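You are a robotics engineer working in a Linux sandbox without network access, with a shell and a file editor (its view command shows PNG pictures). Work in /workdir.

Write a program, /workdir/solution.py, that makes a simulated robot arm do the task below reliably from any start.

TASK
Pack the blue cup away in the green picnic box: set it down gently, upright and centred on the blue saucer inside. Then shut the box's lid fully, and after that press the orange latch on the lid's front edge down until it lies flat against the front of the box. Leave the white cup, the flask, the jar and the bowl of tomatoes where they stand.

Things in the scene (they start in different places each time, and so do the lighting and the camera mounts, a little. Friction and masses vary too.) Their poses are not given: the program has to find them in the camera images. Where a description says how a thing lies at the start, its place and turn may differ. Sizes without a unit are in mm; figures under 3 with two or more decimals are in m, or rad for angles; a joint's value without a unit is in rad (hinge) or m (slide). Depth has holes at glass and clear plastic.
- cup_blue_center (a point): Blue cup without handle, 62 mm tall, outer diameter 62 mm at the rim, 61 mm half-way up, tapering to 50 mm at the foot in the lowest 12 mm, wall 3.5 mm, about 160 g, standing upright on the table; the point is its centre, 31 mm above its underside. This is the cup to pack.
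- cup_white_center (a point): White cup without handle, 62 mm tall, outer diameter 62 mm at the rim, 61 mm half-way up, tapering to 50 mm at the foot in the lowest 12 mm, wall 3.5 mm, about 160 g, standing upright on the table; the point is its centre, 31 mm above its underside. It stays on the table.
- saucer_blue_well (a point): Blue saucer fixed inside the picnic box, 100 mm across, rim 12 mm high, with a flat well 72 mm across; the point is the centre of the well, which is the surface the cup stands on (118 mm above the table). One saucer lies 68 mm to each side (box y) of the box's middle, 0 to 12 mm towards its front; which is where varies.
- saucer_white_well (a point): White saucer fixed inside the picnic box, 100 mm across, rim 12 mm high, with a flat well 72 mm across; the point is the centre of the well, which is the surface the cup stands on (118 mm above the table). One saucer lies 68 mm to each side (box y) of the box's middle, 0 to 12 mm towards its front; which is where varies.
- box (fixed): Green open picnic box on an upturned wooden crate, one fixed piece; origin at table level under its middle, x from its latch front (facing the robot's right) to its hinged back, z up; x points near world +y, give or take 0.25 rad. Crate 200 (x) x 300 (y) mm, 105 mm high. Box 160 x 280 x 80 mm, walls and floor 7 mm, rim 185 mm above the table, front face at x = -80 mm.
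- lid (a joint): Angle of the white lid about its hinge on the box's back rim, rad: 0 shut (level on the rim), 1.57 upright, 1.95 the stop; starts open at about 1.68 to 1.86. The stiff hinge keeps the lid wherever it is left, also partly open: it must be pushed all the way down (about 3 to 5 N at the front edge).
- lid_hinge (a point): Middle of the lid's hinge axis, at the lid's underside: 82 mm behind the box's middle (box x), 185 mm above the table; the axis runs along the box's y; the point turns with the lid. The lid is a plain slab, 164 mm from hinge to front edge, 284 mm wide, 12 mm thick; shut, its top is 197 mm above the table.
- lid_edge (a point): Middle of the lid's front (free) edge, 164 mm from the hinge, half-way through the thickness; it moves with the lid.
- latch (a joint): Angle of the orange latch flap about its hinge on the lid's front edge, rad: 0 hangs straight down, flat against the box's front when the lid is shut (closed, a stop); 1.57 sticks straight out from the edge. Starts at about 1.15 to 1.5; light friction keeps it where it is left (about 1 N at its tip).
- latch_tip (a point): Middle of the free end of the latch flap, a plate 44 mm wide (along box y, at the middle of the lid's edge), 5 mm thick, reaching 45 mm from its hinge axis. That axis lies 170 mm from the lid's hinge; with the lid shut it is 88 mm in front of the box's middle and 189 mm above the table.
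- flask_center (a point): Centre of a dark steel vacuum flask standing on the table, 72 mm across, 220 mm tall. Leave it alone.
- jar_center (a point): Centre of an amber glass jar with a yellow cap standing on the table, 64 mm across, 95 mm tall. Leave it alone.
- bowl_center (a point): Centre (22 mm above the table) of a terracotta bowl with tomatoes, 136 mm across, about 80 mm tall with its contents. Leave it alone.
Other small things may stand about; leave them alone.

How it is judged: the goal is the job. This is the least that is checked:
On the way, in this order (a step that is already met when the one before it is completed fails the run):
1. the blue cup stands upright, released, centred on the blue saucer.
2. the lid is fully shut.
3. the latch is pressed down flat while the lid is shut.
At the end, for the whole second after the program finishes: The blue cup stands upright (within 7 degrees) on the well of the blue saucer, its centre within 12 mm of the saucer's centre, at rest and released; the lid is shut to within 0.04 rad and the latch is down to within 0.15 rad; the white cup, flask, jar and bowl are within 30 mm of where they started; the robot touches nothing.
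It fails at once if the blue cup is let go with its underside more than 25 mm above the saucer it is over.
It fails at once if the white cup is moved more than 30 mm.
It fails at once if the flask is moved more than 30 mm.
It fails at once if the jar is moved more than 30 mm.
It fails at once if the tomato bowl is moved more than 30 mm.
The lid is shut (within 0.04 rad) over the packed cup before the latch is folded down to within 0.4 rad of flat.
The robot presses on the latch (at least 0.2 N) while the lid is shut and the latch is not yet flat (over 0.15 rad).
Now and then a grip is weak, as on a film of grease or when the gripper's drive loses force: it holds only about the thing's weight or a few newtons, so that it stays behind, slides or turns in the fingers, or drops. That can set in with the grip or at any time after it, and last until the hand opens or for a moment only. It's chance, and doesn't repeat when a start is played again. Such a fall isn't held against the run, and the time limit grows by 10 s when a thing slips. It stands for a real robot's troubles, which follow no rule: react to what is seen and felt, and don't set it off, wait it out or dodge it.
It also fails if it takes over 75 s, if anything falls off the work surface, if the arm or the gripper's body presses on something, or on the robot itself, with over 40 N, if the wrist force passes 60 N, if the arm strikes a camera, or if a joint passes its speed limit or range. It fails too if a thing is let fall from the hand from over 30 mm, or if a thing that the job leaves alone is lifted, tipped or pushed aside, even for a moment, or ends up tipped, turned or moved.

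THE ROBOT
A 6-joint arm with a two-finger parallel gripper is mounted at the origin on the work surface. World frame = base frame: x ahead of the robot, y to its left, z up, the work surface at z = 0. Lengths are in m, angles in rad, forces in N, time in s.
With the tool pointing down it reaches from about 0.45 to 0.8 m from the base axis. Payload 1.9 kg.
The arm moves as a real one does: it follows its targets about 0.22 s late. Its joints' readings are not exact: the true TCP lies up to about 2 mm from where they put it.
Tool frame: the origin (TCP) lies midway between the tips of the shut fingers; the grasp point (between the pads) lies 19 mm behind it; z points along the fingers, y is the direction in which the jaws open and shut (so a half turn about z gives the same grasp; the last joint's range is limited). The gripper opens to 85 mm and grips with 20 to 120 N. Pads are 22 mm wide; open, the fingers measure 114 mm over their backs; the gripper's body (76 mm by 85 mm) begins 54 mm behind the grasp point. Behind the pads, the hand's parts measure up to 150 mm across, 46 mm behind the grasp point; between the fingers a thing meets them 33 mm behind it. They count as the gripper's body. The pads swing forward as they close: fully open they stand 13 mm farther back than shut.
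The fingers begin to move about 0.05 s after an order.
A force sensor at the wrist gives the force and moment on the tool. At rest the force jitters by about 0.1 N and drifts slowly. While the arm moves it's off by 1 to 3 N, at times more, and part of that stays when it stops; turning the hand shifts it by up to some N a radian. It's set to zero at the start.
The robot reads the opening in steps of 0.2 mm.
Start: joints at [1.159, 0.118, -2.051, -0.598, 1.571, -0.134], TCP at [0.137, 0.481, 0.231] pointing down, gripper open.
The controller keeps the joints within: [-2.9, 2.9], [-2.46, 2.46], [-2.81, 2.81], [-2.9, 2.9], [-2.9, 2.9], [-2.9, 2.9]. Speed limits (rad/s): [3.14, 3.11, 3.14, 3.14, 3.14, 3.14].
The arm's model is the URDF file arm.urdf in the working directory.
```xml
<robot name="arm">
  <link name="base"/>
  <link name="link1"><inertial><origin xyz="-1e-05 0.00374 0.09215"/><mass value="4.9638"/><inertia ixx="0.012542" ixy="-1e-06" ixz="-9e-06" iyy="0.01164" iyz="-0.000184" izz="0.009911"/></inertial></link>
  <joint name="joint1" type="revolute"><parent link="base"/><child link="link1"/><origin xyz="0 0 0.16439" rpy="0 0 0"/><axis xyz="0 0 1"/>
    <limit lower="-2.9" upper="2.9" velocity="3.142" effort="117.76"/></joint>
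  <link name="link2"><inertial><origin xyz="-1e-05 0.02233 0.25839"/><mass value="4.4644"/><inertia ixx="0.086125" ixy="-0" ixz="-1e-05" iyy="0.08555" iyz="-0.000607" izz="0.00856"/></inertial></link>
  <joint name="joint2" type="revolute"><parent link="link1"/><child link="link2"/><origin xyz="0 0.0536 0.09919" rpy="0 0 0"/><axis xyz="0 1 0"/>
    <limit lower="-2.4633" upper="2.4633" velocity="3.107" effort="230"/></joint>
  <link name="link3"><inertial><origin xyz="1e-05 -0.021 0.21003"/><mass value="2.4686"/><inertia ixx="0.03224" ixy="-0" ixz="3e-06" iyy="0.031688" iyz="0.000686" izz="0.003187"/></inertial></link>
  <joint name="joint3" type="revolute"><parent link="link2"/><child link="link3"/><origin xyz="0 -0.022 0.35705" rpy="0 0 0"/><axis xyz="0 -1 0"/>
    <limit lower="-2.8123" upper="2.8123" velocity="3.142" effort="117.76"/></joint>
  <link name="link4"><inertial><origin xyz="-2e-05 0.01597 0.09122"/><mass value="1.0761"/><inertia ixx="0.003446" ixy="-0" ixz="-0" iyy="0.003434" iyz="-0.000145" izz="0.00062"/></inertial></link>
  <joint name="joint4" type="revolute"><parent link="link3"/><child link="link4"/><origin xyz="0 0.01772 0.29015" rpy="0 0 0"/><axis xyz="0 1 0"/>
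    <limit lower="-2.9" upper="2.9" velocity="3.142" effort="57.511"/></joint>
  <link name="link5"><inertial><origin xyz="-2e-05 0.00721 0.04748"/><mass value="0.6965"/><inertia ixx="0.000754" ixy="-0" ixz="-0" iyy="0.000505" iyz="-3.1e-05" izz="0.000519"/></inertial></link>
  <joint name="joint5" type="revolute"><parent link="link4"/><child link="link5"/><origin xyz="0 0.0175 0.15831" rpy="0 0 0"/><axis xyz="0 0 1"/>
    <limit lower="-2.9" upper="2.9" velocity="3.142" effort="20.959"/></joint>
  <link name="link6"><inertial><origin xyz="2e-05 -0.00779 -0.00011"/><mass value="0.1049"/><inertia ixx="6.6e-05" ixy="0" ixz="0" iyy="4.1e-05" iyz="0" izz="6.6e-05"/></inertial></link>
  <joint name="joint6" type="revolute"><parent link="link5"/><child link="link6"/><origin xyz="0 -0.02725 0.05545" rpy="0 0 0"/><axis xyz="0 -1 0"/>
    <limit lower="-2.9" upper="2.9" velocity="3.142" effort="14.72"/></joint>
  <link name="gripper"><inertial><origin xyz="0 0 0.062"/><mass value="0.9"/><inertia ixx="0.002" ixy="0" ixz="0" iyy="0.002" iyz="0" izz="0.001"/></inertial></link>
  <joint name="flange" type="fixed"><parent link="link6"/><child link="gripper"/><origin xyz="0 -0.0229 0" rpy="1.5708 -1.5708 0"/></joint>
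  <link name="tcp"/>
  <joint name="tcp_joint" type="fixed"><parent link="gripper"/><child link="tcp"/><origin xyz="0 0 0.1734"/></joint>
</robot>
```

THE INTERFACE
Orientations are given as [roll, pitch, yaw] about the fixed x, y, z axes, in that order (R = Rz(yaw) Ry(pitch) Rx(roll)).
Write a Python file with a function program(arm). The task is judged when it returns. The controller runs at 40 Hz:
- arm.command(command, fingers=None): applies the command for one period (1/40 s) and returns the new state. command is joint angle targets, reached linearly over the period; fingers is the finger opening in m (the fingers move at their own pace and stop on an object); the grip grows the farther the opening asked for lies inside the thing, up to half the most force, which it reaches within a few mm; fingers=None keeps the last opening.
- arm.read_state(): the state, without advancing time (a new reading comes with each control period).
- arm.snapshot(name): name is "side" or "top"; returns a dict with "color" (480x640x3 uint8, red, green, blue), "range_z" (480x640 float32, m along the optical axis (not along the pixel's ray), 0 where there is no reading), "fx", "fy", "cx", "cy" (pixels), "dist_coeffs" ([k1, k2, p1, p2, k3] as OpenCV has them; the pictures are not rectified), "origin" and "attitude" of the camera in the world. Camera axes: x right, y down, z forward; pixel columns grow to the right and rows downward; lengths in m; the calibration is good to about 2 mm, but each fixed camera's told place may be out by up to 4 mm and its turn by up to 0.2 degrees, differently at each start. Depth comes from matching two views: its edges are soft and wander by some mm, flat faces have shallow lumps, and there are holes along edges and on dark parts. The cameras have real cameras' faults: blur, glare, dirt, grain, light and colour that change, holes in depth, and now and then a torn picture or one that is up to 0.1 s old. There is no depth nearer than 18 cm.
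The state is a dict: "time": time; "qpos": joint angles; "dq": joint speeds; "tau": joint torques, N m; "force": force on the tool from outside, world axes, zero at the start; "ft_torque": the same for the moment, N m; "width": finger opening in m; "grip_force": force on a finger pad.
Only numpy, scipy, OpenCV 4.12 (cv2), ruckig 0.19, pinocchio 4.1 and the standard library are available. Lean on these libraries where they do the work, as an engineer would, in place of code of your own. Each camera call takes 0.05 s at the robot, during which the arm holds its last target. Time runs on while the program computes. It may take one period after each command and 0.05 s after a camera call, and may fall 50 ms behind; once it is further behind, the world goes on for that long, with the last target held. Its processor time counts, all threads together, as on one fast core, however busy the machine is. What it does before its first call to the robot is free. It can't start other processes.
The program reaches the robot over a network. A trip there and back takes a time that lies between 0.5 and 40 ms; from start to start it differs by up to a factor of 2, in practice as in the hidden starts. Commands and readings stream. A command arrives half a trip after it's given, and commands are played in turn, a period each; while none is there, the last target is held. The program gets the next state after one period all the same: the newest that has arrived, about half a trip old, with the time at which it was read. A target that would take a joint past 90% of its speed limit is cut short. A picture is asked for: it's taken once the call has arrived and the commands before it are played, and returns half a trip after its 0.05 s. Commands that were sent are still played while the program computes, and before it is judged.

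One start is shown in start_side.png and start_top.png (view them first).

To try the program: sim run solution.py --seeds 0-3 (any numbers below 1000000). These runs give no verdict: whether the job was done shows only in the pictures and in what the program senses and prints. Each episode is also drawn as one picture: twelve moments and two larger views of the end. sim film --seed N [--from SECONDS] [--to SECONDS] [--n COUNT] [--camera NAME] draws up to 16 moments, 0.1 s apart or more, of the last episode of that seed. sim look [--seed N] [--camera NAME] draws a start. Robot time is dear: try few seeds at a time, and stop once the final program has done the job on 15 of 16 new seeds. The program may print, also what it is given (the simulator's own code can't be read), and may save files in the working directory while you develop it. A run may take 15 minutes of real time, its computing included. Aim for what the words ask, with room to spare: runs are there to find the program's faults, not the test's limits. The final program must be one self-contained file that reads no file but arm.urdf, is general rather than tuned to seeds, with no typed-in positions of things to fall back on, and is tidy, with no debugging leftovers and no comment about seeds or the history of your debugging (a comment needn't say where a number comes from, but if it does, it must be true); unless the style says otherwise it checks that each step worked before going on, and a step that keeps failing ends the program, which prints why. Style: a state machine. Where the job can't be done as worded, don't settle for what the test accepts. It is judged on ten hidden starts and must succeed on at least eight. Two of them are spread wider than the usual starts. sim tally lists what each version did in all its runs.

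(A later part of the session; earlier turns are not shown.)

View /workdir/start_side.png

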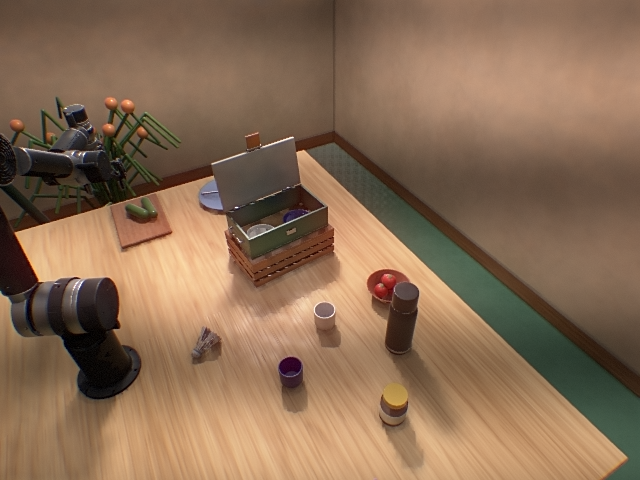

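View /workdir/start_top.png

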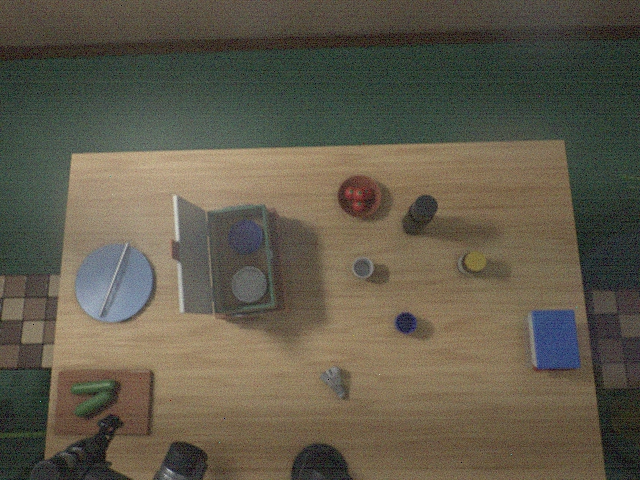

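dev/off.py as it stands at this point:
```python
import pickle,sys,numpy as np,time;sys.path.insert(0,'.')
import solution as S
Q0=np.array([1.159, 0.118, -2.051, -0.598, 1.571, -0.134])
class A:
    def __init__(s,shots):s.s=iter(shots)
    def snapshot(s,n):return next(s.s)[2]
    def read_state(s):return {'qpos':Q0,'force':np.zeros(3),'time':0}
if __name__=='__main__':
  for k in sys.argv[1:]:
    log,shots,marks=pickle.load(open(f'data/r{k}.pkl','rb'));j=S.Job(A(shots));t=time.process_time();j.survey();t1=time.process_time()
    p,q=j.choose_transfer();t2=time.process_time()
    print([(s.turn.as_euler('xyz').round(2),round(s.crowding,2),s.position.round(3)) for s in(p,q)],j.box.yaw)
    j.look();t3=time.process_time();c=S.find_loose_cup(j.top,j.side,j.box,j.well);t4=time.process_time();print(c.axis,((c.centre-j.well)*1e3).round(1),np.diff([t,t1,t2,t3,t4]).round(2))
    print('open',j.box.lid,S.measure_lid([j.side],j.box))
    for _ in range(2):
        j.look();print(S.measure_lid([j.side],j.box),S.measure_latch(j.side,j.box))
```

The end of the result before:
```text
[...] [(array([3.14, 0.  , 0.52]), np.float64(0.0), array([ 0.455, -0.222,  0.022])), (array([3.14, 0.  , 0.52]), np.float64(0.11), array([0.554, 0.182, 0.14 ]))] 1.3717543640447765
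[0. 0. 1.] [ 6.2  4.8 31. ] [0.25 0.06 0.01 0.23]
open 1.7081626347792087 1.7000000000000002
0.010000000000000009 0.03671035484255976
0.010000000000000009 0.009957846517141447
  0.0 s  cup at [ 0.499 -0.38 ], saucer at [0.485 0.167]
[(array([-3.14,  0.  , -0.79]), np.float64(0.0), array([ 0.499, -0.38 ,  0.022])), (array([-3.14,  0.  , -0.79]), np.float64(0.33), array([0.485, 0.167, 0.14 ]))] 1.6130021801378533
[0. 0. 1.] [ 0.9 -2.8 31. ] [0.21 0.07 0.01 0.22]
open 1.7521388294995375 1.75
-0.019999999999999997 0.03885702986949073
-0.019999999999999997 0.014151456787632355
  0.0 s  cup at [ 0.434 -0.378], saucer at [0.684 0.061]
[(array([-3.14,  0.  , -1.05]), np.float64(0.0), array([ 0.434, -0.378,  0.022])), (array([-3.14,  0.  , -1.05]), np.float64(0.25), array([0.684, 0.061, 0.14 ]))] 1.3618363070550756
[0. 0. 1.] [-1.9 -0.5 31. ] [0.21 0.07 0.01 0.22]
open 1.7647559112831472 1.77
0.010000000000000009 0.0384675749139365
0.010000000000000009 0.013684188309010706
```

```bash
cd /workdir; cat > dev/inbox.py <<'E'
import sys;sys.path.insert(0,'dev')
from off import *
import cv2
from scipy.optimize import least_squares
rows=[]
for k in sys.argv[1:]:
    log,shots,marks=pickle.load(open(f'data/r{k}.pkl','rb'));j=S.Job(A(shots));j.survey();j.look();c=S.find_loose_cup(j.top,j.side,j.box,j.well)
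    row=[];print('fit',((c.centre-j.well)*1e3).round(1))
    for cam,sh in((j.top,shots[6:9]),(j.side,shots[9:12])):
        P=cam.points(where=cam.blueness>np.median(cam.blueness)+.12);spot=j.well+[0,0,.031]
        P=P[(np.linalg.norm(P-spot,axis=1)<.06)&(P[:,2]>spot[2]-.012)];P=P[j.box.distances(P,cam.origin)>.008]
        f=least_squares(lambda p:S.Cup(S.at_height(p,spot[2]),S.UP).distances(P),spot[:2],loss='soft_l1',f_scale=.004);print(cam.name,len(P),((f.x-spot[:2])*1e3).round(1))
        m=cam.project(spot)[0].astype(int)-25;col=np.median([s[2]['color'] for s in sh],0)[m[1]:m[1]+50,m[0]:m[0]+50,::-1]
        be=cam.blue_excess[m[1]:m[1]+50,m[0]:m[0]+50]
        for im in((col*2).clip(0,255).astype(np.uint8),cv2.applyColorMap(((be+40)*2.5).clip(0,255).astype(np.uint8),cv2.COLORMAP_TURBO)):
          im=cv2.resize(im,None,fx=9,fy=9,interpolation=cv2.INTER_CUBIC)
          for cc,cl in((c,(0,0,255)),(S.Cup(spot,S.UP),(255,255,255))):
            for p in (cam.project(cc.surface()[80:])-m+.5)*9-.5:cv2.circle(im,tuple(np.round(p).astype(int)),1,cl,-1)
          row.append(im)
    rows.append(np.hstack(row))
cv2.imwrite('dev/a.png',np.vstack(rows))
E
python3 dev/inbox.py 35729 37056 34826
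```

View /workdir/dev/a.png

```text
  0.0 s  cup at [ 0.455 -0.222], saucer at [0.554 0.182]
fit [ 6.2  4.8 31. ]
top 312 [5.  5.9]
side 363 [3.6 3.7]
  0.0 s  cup at [ 0.499 -0.38 ], saucer at [0.485 0.167]
fit [ 0.9 -2.8 31. ]
top 257 [-1.5  4.2]
side 347 [-0.4 -2.3]
  0.0 s  cup at [ 0.434 -0.378], saucer at [0.684 0.061]
fit [-1.9 -0.5 31. ]
top 241 [ 1.8 -3.2]
side 304 [-0.8 -1.9]
```

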